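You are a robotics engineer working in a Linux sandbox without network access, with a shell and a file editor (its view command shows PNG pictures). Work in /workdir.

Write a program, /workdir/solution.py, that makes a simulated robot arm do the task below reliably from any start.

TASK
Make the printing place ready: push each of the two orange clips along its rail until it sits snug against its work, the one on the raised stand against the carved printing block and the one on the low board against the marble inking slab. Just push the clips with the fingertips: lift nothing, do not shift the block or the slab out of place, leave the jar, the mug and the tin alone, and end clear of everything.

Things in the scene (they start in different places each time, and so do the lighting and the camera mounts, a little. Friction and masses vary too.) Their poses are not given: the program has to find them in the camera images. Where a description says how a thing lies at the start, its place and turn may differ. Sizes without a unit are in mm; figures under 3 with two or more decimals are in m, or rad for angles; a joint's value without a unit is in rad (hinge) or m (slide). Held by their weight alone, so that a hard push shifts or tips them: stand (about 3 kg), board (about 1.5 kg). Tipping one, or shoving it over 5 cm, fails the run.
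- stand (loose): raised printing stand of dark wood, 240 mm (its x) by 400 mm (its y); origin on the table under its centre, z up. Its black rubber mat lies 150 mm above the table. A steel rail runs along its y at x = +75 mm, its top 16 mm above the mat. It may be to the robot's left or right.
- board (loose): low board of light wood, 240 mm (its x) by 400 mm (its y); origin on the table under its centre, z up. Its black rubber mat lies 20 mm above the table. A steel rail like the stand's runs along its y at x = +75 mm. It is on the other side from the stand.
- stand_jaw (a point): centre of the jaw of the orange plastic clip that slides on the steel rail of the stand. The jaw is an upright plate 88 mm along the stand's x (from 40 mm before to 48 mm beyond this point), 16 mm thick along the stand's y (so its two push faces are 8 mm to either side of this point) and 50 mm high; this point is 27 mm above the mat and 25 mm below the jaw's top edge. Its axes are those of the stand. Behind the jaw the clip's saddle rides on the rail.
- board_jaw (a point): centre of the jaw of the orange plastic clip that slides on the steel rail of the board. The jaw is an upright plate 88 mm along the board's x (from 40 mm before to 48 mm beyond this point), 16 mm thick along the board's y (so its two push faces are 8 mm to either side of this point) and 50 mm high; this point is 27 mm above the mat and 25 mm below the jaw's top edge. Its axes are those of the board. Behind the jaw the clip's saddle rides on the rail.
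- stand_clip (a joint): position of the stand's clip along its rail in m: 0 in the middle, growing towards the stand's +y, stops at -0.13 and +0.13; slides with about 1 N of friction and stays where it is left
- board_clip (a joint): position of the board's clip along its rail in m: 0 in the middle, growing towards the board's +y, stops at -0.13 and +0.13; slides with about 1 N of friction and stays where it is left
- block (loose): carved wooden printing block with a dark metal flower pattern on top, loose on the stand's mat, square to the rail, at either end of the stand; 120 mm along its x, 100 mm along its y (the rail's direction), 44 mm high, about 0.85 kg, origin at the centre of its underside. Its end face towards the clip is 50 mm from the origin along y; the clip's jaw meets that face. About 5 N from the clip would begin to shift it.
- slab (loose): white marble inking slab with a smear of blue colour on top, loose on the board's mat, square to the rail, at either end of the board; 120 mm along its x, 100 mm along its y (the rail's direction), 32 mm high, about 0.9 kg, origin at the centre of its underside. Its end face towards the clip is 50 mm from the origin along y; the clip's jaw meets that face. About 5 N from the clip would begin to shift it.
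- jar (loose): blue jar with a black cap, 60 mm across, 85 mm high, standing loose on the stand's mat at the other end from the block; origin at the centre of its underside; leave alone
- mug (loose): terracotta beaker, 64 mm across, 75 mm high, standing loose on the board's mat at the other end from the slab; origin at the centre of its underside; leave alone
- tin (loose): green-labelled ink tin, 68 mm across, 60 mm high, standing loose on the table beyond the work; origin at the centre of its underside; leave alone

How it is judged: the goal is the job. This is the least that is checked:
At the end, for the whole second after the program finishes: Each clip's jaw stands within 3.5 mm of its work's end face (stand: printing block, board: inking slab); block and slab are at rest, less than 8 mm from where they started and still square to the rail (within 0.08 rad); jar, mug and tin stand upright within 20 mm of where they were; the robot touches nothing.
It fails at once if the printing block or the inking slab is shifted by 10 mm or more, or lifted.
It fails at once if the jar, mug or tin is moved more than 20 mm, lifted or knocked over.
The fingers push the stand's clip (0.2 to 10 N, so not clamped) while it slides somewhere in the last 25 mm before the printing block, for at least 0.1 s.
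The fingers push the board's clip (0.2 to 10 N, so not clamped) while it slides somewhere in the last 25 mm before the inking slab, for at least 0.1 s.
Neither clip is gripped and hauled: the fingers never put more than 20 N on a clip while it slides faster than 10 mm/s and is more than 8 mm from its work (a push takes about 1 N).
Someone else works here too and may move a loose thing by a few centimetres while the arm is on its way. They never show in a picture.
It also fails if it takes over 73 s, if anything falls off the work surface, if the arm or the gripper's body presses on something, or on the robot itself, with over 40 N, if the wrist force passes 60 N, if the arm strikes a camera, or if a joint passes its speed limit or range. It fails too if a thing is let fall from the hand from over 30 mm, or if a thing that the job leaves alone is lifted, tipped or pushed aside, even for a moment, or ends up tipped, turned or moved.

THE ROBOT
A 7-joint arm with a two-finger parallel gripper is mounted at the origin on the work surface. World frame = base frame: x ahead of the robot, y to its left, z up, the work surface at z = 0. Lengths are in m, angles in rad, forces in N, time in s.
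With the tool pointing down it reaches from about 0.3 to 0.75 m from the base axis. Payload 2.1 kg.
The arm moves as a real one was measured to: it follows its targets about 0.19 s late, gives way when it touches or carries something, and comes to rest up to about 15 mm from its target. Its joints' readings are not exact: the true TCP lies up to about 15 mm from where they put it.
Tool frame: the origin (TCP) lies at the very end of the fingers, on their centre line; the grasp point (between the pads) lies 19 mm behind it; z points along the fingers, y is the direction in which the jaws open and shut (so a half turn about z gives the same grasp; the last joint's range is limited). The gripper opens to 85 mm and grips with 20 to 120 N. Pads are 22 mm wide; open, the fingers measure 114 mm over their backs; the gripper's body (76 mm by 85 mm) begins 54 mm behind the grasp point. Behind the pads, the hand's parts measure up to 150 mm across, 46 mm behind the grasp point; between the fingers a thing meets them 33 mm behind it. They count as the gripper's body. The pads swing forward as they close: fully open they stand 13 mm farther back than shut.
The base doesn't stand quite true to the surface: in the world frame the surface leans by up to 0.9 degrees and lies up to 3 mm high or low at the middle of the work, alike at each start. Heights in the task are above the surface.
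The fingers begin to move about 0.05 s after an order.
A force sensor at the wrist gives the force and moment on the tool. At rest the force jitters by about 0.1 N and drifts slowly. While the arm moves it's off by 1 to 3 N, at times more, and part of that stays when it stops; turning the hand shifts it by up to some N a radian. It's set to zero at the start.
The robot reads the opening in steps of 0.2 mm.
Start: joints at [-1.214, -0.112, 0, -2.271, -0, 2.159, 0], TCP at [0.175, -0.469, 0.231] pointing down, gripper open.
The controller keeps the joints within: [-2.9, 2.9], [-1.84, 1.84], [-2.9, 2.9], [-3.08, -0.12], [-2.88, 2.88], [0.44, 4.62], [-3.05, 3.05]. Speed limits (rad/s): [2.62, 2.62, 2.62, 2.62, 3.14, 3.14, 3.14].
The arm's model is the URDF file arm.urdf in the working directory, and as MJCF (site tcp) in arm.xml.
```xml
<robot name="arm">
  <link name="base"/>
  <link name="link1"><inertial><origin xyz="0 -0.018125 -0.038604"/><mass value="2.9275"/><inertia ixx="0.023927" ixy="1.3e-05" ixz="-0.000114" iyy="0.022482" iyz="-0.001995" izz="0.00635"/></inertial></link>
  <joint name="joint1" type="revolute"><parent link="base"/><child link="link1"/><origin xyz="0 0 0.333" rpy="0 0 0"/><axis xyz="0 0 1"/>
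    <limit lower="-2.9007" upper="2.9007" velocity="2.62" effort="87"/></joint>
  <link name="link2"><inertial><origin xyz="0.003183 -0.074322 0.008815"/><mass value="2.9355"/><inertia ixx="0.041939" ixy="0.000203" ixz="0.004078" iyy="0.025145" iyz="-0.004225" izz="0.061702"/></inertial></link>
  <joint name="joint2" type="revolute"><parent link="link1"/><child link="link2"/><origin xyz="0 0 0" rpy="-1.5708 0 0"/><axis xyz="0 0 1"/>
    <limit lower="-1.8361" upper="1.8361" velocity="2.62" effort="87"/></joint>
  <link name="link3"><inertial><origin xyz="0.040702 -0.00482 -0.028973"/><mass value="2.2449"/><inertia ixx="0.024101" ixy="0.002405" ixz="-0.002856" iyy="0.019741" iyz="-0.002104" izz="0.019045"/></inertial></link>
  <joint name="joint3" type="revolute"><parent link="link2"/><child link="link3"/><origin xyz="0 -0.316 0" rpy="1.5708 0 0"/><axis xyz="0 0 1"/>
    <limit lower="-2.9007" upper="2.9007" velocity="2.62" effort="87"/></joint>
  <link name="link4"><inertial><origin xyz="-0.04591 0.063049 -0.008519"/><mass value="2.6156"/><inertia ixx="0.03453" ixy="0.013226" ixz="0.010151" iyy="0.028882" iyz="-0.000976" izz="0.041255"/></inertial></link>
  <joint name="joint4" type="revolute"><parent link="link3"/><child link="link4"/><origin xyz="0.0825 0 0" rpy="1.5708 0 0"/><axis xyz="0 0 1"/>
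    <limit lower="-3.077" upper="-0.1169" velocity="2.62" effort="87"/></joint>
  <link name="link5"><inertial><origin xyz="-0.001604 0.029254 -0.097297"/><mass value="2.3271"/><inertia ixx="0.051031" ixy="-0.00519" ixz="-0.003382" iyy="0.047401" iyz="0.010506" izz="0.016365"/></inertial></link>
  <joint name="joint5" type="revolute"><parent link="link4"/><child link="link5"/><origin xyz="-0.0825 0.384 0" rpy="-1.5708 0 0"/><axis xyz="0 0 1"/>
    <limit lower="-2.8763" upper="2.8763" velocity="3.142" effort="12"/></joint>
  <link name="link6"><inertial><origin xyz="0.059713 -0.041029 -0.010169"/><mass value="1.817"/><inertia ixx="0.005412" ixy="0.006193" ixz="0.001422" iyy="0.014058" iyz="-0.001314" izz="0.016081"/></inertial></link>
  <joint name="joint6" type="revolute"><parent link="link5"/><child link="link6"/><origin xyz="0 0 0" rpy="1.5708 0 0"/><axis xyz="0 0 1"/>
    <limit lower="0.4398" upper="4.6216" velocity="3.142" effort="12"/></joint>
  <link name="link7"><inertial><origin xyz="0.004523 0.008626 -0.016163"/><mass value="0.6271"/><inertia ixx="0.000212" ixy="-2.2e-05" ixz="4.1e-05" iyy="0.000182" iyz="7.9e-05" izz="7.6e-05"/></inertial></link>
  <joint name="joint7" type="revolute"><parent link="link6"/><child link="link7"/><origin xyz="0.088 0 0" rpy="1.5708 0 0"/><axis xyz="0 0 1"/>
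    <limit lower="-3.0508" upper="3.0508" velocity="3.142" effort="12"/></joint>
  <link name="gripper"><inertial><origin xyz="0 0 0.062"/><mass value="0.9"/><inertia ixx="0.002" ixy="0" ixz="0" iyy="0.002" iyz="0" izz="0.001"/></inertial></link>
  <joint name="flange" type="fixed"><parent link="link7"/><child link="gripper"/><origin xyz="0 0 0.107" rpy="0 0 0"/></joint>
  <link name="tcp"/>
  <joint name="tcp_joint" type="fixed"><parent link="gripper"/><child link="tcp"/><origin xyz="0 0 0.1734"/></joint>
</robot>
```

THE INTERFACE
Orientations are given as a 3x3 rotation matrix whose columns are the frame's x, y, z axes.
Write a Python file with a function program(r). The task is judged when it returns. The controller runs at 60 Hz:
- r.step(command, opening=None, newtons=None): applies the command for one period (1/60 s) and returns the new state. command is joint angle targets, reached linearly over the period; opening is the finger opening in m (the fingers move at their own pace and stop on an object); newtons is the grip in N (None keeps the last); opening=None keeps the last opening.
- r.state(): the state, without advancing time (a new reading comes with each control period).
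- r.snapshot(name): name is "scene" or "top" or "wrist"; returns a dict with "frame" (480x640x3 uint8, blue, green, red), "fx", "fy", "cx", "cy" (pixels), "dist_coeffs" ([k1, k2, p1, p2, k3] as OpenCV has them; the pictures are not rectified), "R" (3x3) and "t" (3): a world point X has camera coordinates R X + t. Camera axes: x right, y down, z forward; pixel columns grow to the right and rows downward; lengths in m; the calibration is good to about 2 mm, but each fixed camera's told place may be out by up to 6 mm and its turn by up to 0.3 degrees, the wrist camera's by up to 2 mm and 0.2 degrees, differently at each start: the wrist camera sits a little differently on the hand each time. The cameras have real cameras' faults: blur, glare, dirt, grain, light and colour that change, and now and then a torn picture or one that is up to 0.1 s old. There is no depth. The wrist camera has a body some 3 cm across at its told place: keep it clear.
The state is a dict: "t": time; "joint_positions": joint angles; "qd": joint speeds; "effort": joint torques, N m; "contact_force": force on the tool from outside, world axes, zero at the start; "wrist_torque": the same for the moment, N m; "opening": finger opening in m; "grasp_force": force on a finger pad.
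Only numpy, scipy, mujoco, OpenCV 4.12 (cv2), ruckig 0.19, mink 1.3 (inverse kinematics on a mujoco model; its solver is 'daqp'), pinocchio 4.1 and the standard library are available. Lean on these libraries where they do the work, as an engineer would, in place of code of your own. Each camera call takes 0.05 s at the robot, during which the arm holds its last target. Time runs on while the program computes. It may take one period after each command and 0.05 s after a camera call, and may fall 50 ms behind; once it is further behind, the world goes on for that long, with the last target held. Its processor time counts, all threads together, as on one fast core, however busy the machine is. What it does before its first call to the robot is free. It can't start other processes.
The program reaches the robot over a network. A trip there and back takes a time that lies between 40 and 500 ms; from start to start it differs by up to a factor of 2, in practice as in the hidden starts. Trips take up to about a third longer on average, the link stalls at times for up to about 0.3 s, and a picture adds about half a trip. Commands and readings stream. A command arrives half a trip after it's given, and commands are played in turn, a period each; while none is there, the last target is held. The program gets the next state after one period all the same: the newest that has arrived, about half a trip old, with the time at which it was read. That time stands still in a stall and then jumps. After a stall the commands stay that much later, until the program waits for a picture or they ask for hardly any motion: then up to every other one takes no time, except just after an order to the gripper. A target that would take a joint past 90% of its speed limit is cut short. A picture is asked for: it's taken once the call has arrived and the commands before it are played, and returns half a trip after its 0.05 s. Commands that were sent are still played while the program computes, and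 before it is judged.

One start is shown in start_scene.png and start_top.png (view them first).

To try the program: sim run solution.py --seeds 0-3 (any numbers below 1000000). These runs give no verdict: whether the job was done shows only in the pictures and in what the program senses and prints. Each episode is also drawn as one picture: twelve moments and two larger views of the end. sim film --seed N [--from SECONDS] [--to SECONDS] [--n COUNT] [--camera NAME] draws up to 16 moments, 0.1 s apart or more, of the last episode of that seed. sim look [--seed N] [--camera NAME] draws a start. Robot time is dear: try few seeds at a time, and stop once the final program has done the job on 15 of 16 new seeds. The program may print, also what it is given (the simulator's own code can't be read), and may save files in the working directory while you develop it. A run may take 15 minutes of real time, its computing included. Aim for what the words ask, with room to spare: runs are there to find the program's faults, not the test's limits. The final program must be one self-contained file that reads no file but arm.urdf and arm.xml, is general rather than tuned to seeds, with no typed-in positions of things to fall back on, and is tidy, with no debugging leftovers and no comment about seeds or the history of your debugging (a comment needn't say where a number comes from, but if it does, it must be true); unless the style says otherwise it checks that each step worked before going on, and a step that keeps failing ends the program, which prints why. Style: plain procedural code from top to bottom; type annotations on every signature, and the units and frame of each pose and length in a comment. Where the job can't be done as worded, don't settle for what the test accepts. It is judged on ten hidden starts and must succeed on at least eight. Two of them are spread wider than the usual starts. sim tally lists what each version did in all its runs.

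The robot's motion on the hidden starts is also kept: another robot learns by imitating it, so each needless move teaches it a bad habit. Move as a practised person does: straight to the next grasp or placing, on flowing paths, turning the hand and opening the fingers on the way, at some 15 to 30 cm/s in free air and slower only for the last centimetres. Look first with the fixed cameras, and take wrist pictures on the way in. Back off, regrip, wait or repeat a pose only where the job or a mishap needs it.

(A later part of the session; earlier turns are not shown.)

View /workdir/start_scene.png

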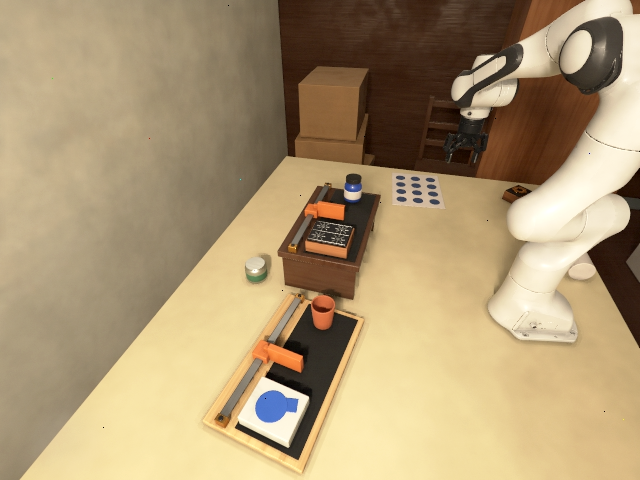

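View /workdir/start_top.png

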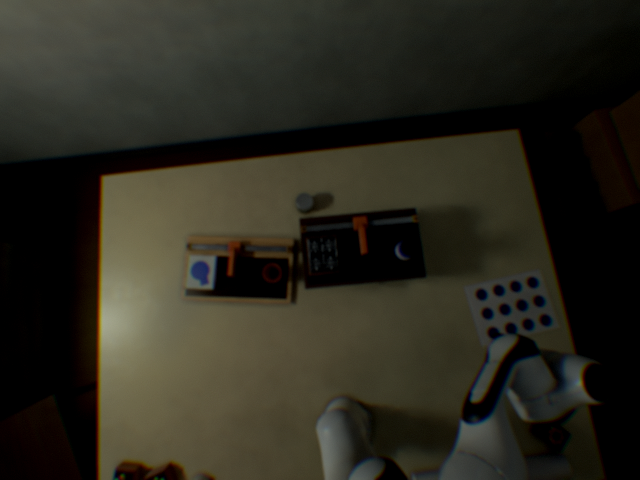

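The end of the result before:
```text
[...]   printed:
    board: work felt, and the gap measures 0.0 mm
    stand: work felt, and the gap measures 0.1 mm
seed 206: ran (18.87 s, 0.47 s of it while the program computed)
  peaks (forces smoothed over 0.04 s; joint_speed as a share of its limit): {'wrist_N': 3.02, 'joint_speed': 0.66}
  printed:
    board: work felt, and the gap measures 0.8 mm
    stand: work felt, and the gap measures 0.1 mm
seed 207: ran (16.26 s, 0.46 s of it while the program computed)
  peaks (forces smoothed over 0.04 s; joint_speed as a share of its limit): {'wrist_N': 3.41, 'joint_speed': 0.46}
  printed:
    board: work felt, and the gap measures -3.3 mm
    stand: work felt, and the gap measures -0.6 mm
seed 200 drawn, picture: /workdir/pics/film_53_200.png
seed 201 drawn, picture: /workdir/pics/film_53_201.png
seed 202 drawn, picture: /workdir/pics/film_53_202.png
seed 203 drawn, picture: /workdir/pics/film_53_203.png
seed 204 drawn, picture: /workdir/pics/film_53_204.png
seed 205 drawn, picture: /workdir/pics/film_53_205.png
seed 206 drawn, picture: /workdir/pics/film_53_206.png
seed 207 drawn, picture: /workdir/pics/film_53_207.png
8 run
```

```bash
cd /workdir; sim run solution.py --seeds 208-215 | grep -v drawn; python -c "
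import cv2,glob,numpy as np
W=[];T=[]
for s in range(200,216):
    im=cv2.imread(sorted(glob.glob('pics/film_*_%d.png'%s))[-1]); w=im[675:975,60:540].copy(); t=cv2.resize(im[780:1000,730:1082],(480,300),interpolation=cv2.INTER_CUBIC)
    for x,L in((w,W),(t,T)): cv2.putText(x,str(s),(5,290),0,.8,(0,0,255),2); L.append(x)
for n,L in(('a',W),('b',T)): cv2.imwrite(n+'.png',np.vstack([np.hstack(L[j:j+4]) for j in range(0,16,4)]))"
```

View /workdir/a.png

View /workdir/b.png

```text
seed 208: ran (17.8 s, 0.55 s of it while the program computed)
  peaks (forces smoothed over 0.04 s; joint_speed as a share of its limit): {'wrist_N': 4.21, 'joint_speed': 0.42}
  printed:
    board: work felt, and the gap measures -2.5 mm
    stand: work felt, and the gap measures -0.4 mm
seed 209: ran (18.34 s, 0.42 s of it while the program computed)
  peaks (forces smoothed over 0.04 s; joint_speed as a share of its limit): {'wrist_N': 3.9, 'joint_speed': 0.42}
  printed:
    stand: work felt, and the gap measures 0.0 mm
    board: work felt, and the gap measures -0.2 mm
seed 210: ran (18.08 s, 0.55 s of it while the program computed)
  peaks (forces smoothed over 0.04 s; joint_speed as a share of its limit): {'wrist_N': 3.04, 'joint_speed': 0.45}
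  printed:
    stand: work felt, and the gap measures 0.2 mm
    board: work felt, and the gap measures 0.0 mm
seed 211: ran (18.12 s, 0.5 s of it while the program computed)
  peaks (forces smoothed over 0.04 s; joint_speed as a share of its limit): {'wrist_N': 5.44, 'joint_speed': 0.39}
  printed:
    board: work felt, and the gap measures -0.5 mm
    stand: work felt, and the gap measures -0.0 mm
seed 212: ran (15.98 s, 0.57 s of it while the program computed)
  peaks (forces smoothed over 0.04 s; joint_speed as a share of its limit): {'wrist_N': 2.87, 'joint_speed': 0.28}
  printed:
    stand: work felt, and the gap measures 0.1 mm
    board: work felt, and the gap measures -0.9 mm
seed 213: ran (16.24 s, 0.44 s of it while the program computed)
  peaks (forces smoothed over 0.04 s; joint_speed as a share of its limit): {'wrist_N': 3.28, 'joint_speed': 0.31}
  printed:
    stand: work felt, and the gap measures 0.1 mm
    board: work felt, and the gap measures 1.1 mm
seed 214: ran (17.27 s, 0.44 s of it while the program computed)
  peaks (forces smoothed over 0.04 s; joint_speed as a share of its limit): {'wrist_N': 3.67, 'joint_speed': 0.3}
  printed:
    board: work felt, and the gap measures 0.2 mm
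    stand: work felt, and the gap measures 0.3 mm
seed 215: ran (17.01 s, 0.43 s of it while the program computed)
  peaks (forces smoothed over 0.04 s; joint_speed as a share of its limit): {'wrist_N': 5.21, 'joint_speed': 0.29}
  printed:
    board: work felt, and the gap measures -1.6 mm
    stand: work felt, and the gap measures 0.4 mm
8 run
```

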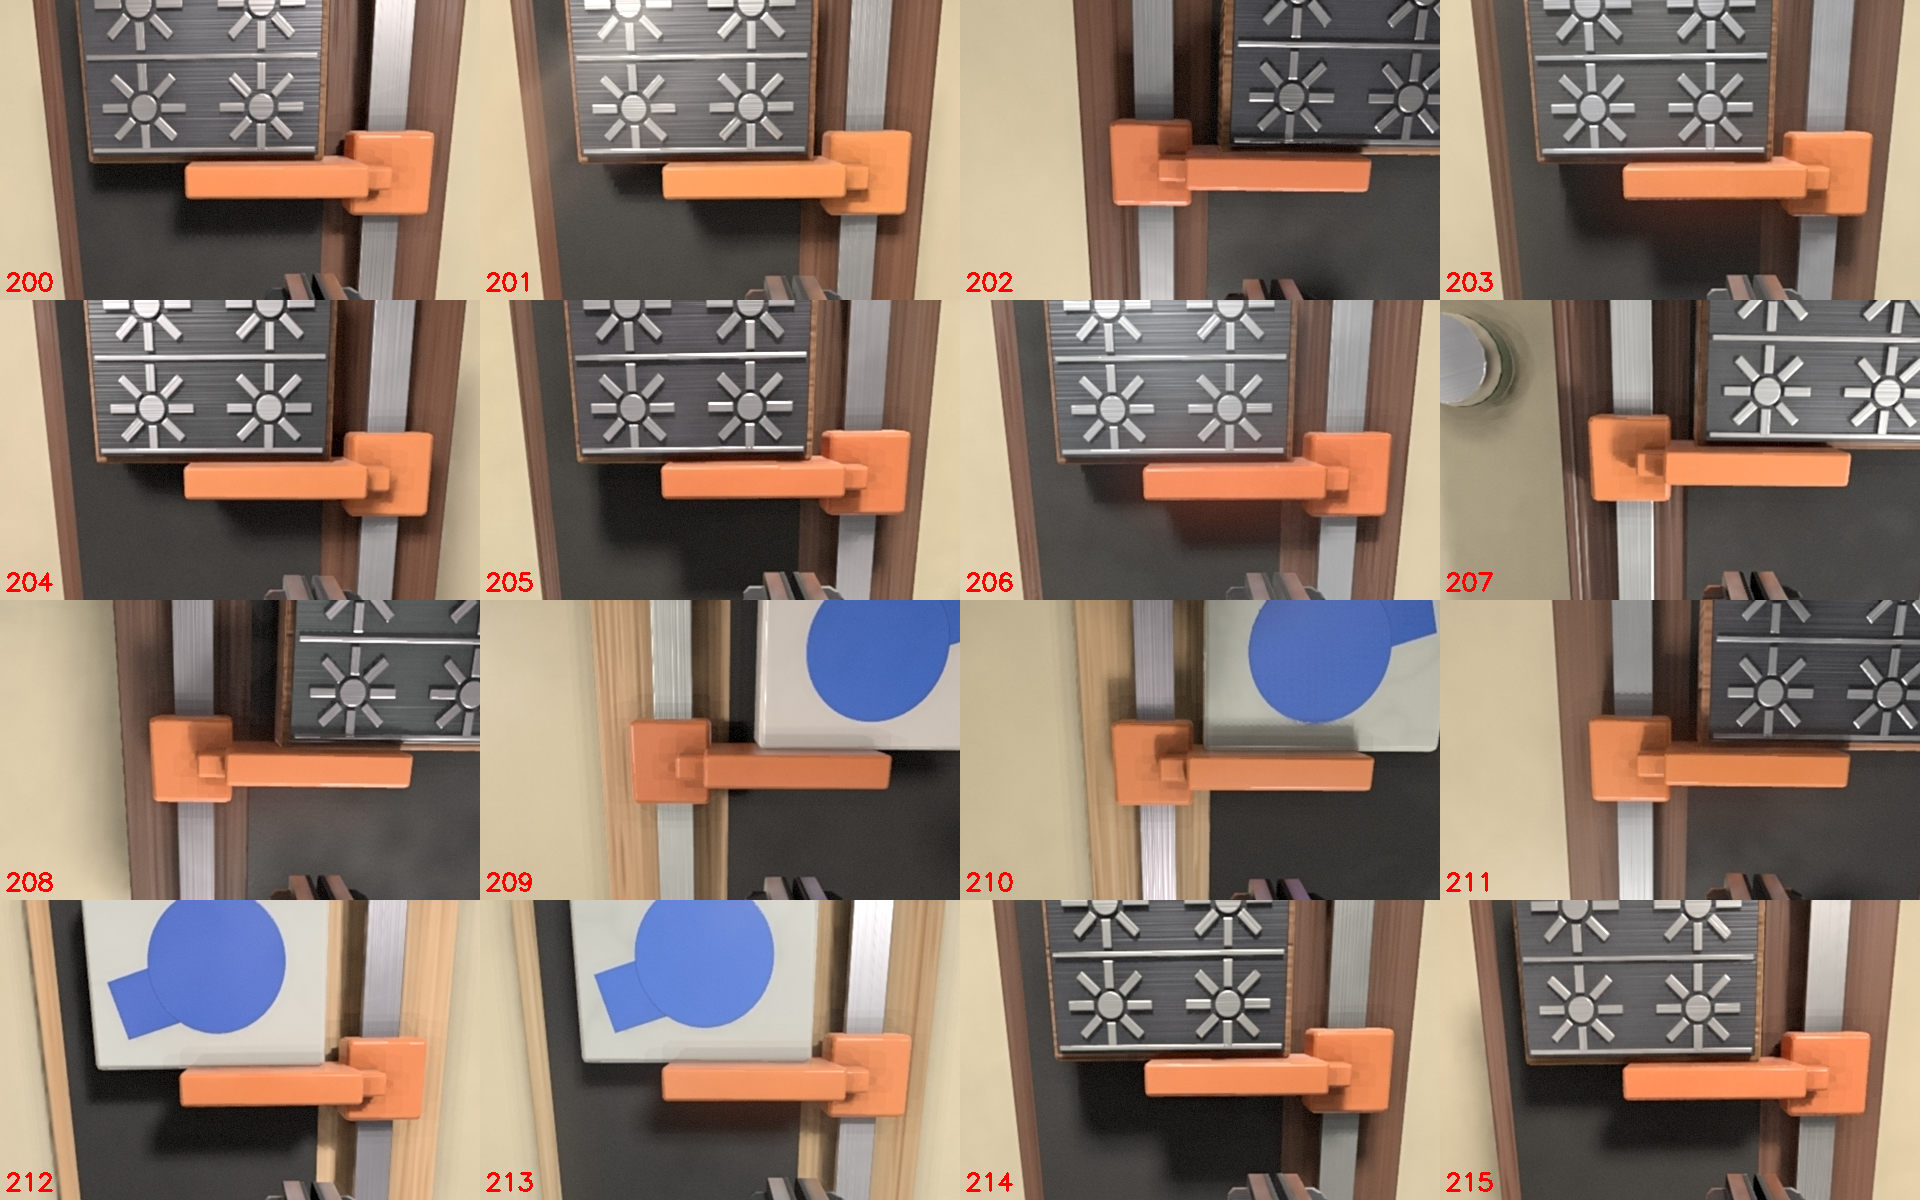

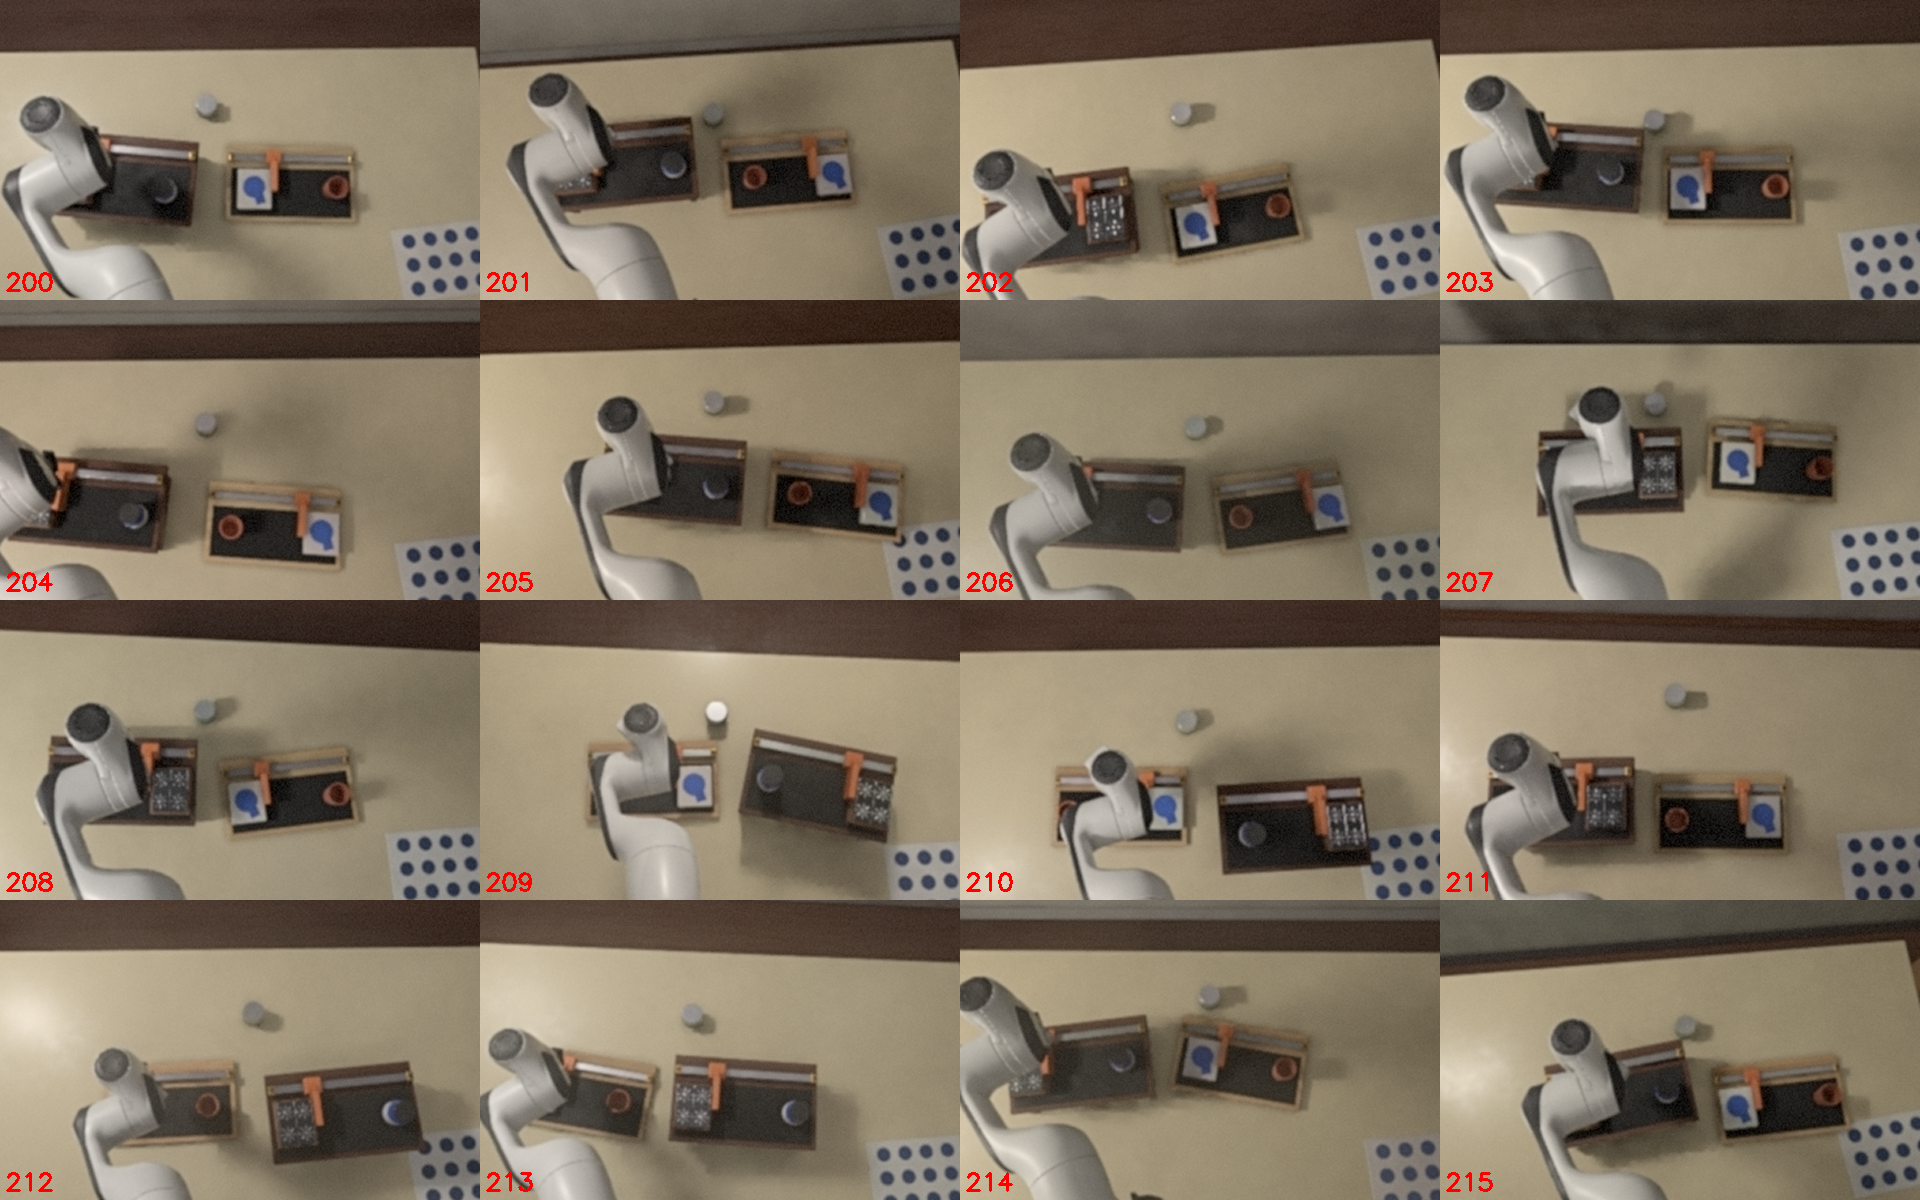

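```bash
cd /workdir; for s in 211 215; do sim film --seed $s --from 0 --to 17 --n 2 --camera scene; sim film --seed $s --from 5.5 --to 8.5 --n 8 --camera wrist; done; python -c "
import cv2,glob,os
for f in sorted(glob.glob('pics/*'),key=os.path.getmtime)[-4:]: print(f,cv2.imread(f).shape)"; sim tally | tail -12
```

```text
picture: /workdir/pics/part_0_211.png
picture: /workdir/pics/part_1_211.png
picture: /workdir/pics/part_2_215.png
picture: /workdir/pics/part_3_215.png
pics/part_0_211.png (450, 1200, 3)
pics/part_1_211.png (900, 1200, 3)
pics/part_2_215.png (450, 1200, 3)
pics/part_3_215.png (900, 1200, 3)
version 1, grab.py: 8 runs, on seeds 0-7; peak wrist force 0 N, highest fall 0 mm, largest shift of a thing to be left alone 0 mm
version 2, probe.py: 3 runs, on seeds 0-1,5; peak wrist force 7 N, highest fall 0 mm, largest shift of a thing to be left alone 0 mm
version 3, dev.py: 12 runs, on seeds 2-11,101; peak wrist force 4 N, highest fall 0 mm, largest shift of a thing to be left alone 0 mm
version 4, grab.py: 16 runs, on seeds 12-27; peak wrist force 0 N, highest fall 0 mm, largest shift of a thing to be left alone 0 mm
version 5, solution.py: 6 runs, on seeds 100-105; peak wrist force 4 N, highest fall 0 mm, largest shift of a thing to be left alone 0 mm
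version 6, solution.py as it stands: 16 runs, on seeds 200-215; peak wrist force 5 N, highest fall 0 mm, largest shift of a thing to be left alone 0 mm
```

```bash
cd /workdir; python -c "
import cv2,numpy as np
o=[]
for f in('part_0_211','part_2_215'):
    im=cv2.imread('pics/%s.png'%f); a,b=[cv2.cvtColor(x,6) for x in(im[:,:600],im[:,600:])]
    o.append(cv2.resize(np.dstack([a,a,b])[130:400,170:410],None,fx=3.5,fy=3.5,interpolation=cv2.INTER_CUBIC))
cv2.imwrite('a.png',np.hstack(o))"; grep -n -i -E "seed|debug|print\(" solution.py; sed -n 1,125p solution.py; mkdir -p dev && mv aug.py augw.py cal.py coarse.py dev.py g.py grab.py h.py mont.py off.py pert.py probe.py rank.py rep.py sep.py sv.py t1.py t2.py util.py vis.py m_*.png c.png b.png data dev/
```

View /workdir/a.png

```text
705:            print(f"{kind}: work felt, and the gap measures {1000 * gap:.1f} mm")
708:            print(f"{kind}: work felt twice at the same place, but the picture is unclear")
724:    print("the hand did not rise clear")
742:        print(f"stopped: {reason}")
"""Push the two orange clips along their rails until each sits against its work.

The fixed cameras find the stand and the board and tell at which end each work lies. The
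wrist camera corrects this above each clip and measures the gap during the push. The shut
fingertips push until the wrist feels the work, and a last picture confirms the gap is shut.

Units: m, rad, N and s, unless a comment says mm or pixels.
World frame: the robot's base frame.
Rig frame: a "rig" is the stand or the board with what is on it. Its frame has the axes of
the stand or board (y along the rail) and its origin at the centre, level with the mat.
"""
import itertools
from dataclasses import dataclass, field
from typing import Any

import cv2
import mink
import mujoco
import numpy as np
import ruckig

Array = np.ndarray
Colour = tuple[int, int, int]  # blue, green, red
Span = tuple[float, float]  # lowest, highest
Part = tuple[int, bool, Span, Span, Span, Colour]  # body, is a cylinder, x, y, z, colour
Ranges = dict[int, tuple[float, float, float]]  # state entry: lowest, highest, step of a change (m or rad)

# ---------------------------------------------------------------- the things

KINDS = ("stand", "board")
MAT_HEIGHT = {"stand": 0.150, "board": 0.020}  # m above the table
JAW_HALF = 0.008  # m, half the jaw's thickness along the rail
WORK_HALF = 0.050  # m, half the block's or slab's length along the rail
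POT_RADIUS = 0.032  # m; the "pot" is the jar or the mug
PAD_HALF = 0.011  # m, half a finger pad's width

# A rig's state is a vector: the rig frame's X, Y, Z (m) and YAW (rad) in the world frame,
# then the clip's y and the work's and the pot's x and y (m, rig frame).
X, Y, Z, YAW, CLIP, WORK_X, WORK_Y, POT_X, POT_Y = range(9)
FRAME_BODY, CLIP_BODY, WORK_BODY, POT_BODY = range(4)
# m, rig frame: where on the mat a work or a pot can stand; y is counted towards its own end.
MAT_X_RANGE = (-0.055, 0.005)
END_Y_RANGE = (0.080, 0.170)
LEAST_WORK_MATCH = {"stand": 0.33, "board": 0.5}  # the block's edges are fainter than the slab's
# How far a fine fit is expected to change each state entry (m, rad for YAW): in a fixed view, from
# above the clip, and during the push. The wrist camera cannot tell Y from CLIP, so one is held.
FIXED_SPREAD = np.array([0.005, 0.005, 0.003, 0.03, 1, 1, 1, 1, 1])
ABOVE_SPREAD = np.array([0.005, 0.005, 0.008, 0.03, 1e-5, 1, 1, 1, 1])
CLOSE_SPREAD = np.array([0.002, 1e-5, 0.002, 0.01, 0.003, 0.003, 0.003, 1, 1])

TABLE, RUBBER, STEEL, BRASS = (140, 195, 210), (25, 25, 27), (150, 150, 150), (50, 150, 190)
ORANGE, DARK_WOOD, LIGHT_WOOD = (45, 115, 240), (40, 52, 85), (95, 155, 205)

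# ---------------------------------------------------------------- the motion

PERIOD = 1 / 60  # s
OPENING = 0.003  # m, fingers all but shut
HOVER_HEIGHT = 0.125  # m, TCP above the mat: clear of the jar
PUSH_HEIGHT = 0.032  # m, TCP above the mat: 20 mm below the jaw's top edge
PUSH_X = 0.015  # m, rig frame: where the fingertips meet the jaw
STANDOFF = 0.014  # m between pads and jaw on the way down and up
LEAST_STANDOFF = 0.005  # m, the same where the pot leaves little room
LOOK_GAP = 0.022  # m, commanded gap between jaw and work at the picture during the push
OVERTRAVEL = 0.016  # m, the most the target leads past the work's face; the arm gives way
SNUG_GAP = 0.003  # m, largest gap in the picture that confirms a felt contact
TRAVEL_SPEED, DESCENT_SPEED, PUSH_SPEED = 0.28, 0.15, 0.07  # m/s
APPROACH_SPEED, CREEP_SPEED = 0.035, 0.012  # m/s
ACCELERATION = 1.2  # m/s^2
SOFT_JERK, JERK, QUICK_JERK = 1.5, 6.0, 25.0  # m/s^3
TURN_SPEED = 2.0  # rad/s, last joint
BUMP_FORCE, TOUCH_FORCE = 3.0, 1.5  # N of rise along the rail that stops a fast, a slow push
LANDING_FORCE = 7.0  # N of upward rise that stops a descent
TRIES = 3


class StepFailed(Exception):
    """A step could not be done; the message says why."""


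# ================================================================ model of a rig

def rig_parts(kind: str) -> list[Part]:
    """Boxes and upright cylinders of a rig. Spans in mm, rig axes, from their body's origin."""
    wood = DARK_WOOD if kind == "stand" else LIGHT_WOOD
    parts = [
        (FRAME_BODY, False, (-120, 120), (-200, 200), (-20, -1), wood),
        (FRAME_BODY, False, (-108, 45), (-188, 188), (-1, 0), RUBBER),
        (FRAME_BODY, False, (65, 85), (-178, 178), (10, 16), STEEL),
        (FRAME_BODY, False, (62, 88), (178, 194), (-1, 18), BRASS),
        (FRAME_BODY, False, (62, 88), (-194, -178), (-1, 18), BRASS),
        (CLIP_BODY, False, (-33.5, 54.5), (-8, 8), (2, 52), ORANGE),
        (CLIP_BODY, False, (54, 96), (-22, 22), (5, 29), ORANGE),
    ]
    if kind == "board":
        return parts + [
            (WORK_BODY, False, (-60, 60), (-48.5, 48.5), (0, 32), (215, 220, 225)),  # rounded ends
            (POT_BODY, True, (-30, 30), (-30, 30), (0, 75), (50, 80, 170)),
        ]
    return parts + [
        (FRAME_BODY, False, (-110, 110), (172, 190), (-150, -20), wood),
        (FRAME_BODY, False, (-110, 110), (-190, -172), (-150, -20), wood),
        (WORK_BODY, False, (-60, 60), (-50, 50), (0, 37), (60, 115, 175)),
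        (WORK_BODY, False, (-57, 57), (-47, 47), (37, 41), (62, 62, 58)),
        (WORK_BODY, False, (-56, 56), (41.5, 44.5), (42.5, 43), STEEL),  # the pattern's end bars
        (WORK_BODY, False, (-56, 56), (-44.5, -41.5), (42.5, 43), STEEL),
        (POT_BODY, True, (-30, 30), (-30, 30), (0, 62), (170, 70, 45)),
        (POT_BODY, True, (-30.5, 30.5), (-30.5, 30.5), (10, 40), (215, 220, 220)),
        (POT_BODY, True, (-25, 25), (-25, 25), (68, 85), (45, 45, 45)),
    ]


@dataclass
class Shape:
    """A rig's parts and points on their edges; m, rig axes, from their body's origin."""
    spans: Array  # part, axis, (lowest, highest)
    bodies: Array
    is_cylinder: Array
    colours: Array  # square roots of values in 0..1
    points: Array
    tangents: Array
    point_parts: Array


def make_shape(kind: str) -> Shape:
    """Sample the edges of every part of a rig."""
```

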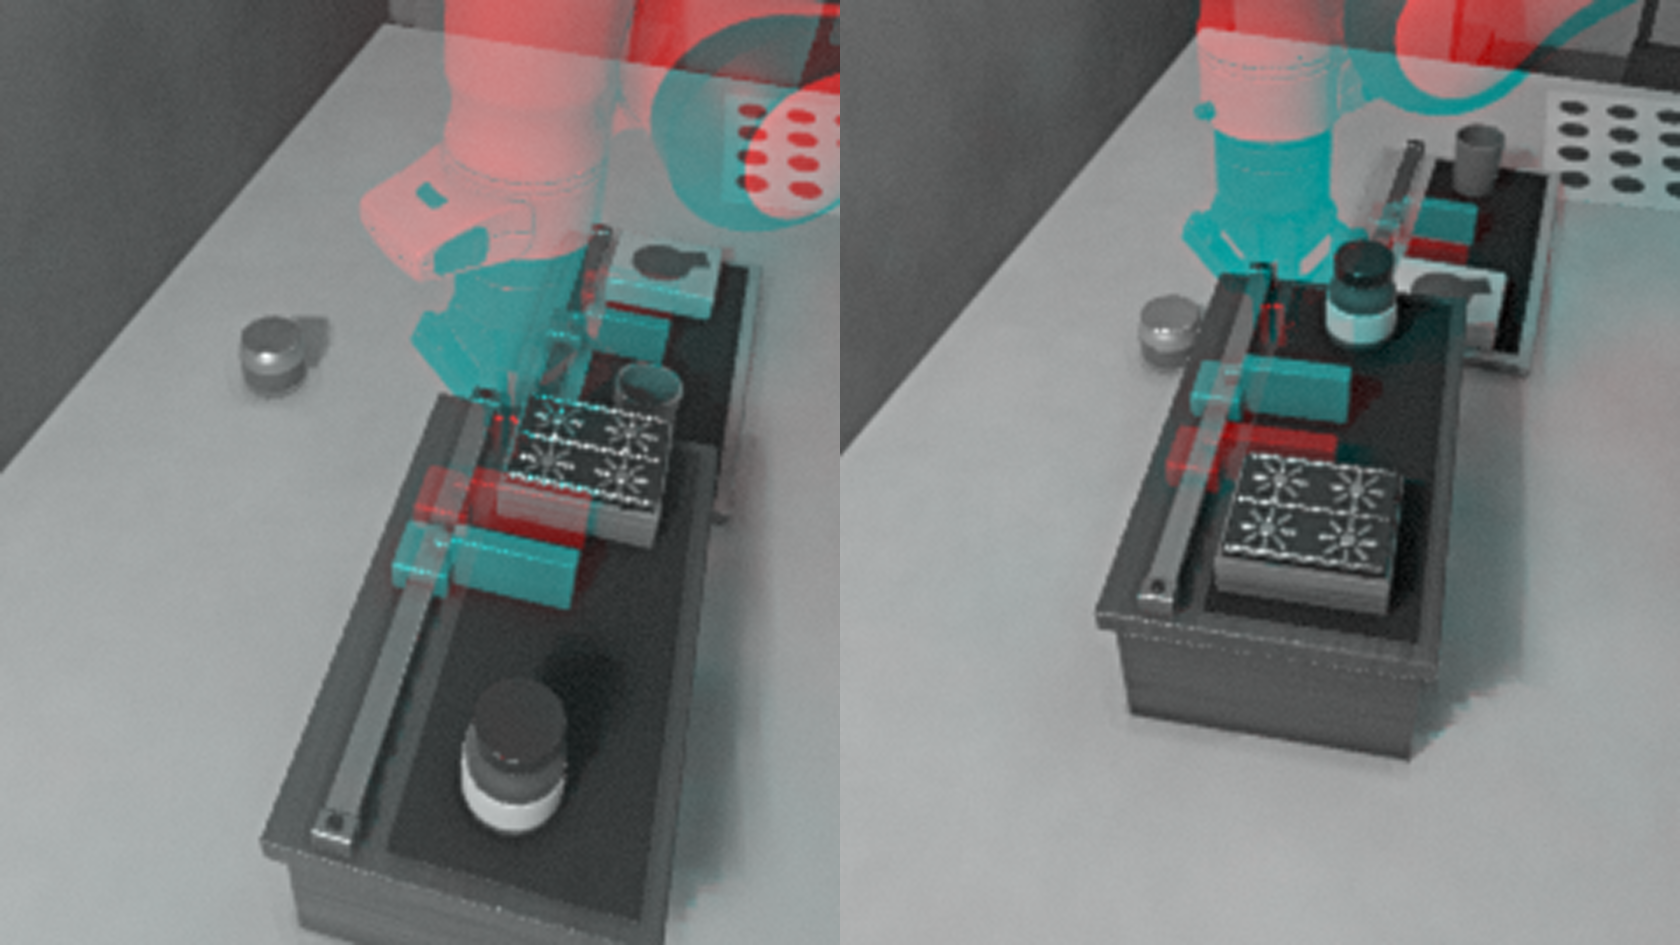

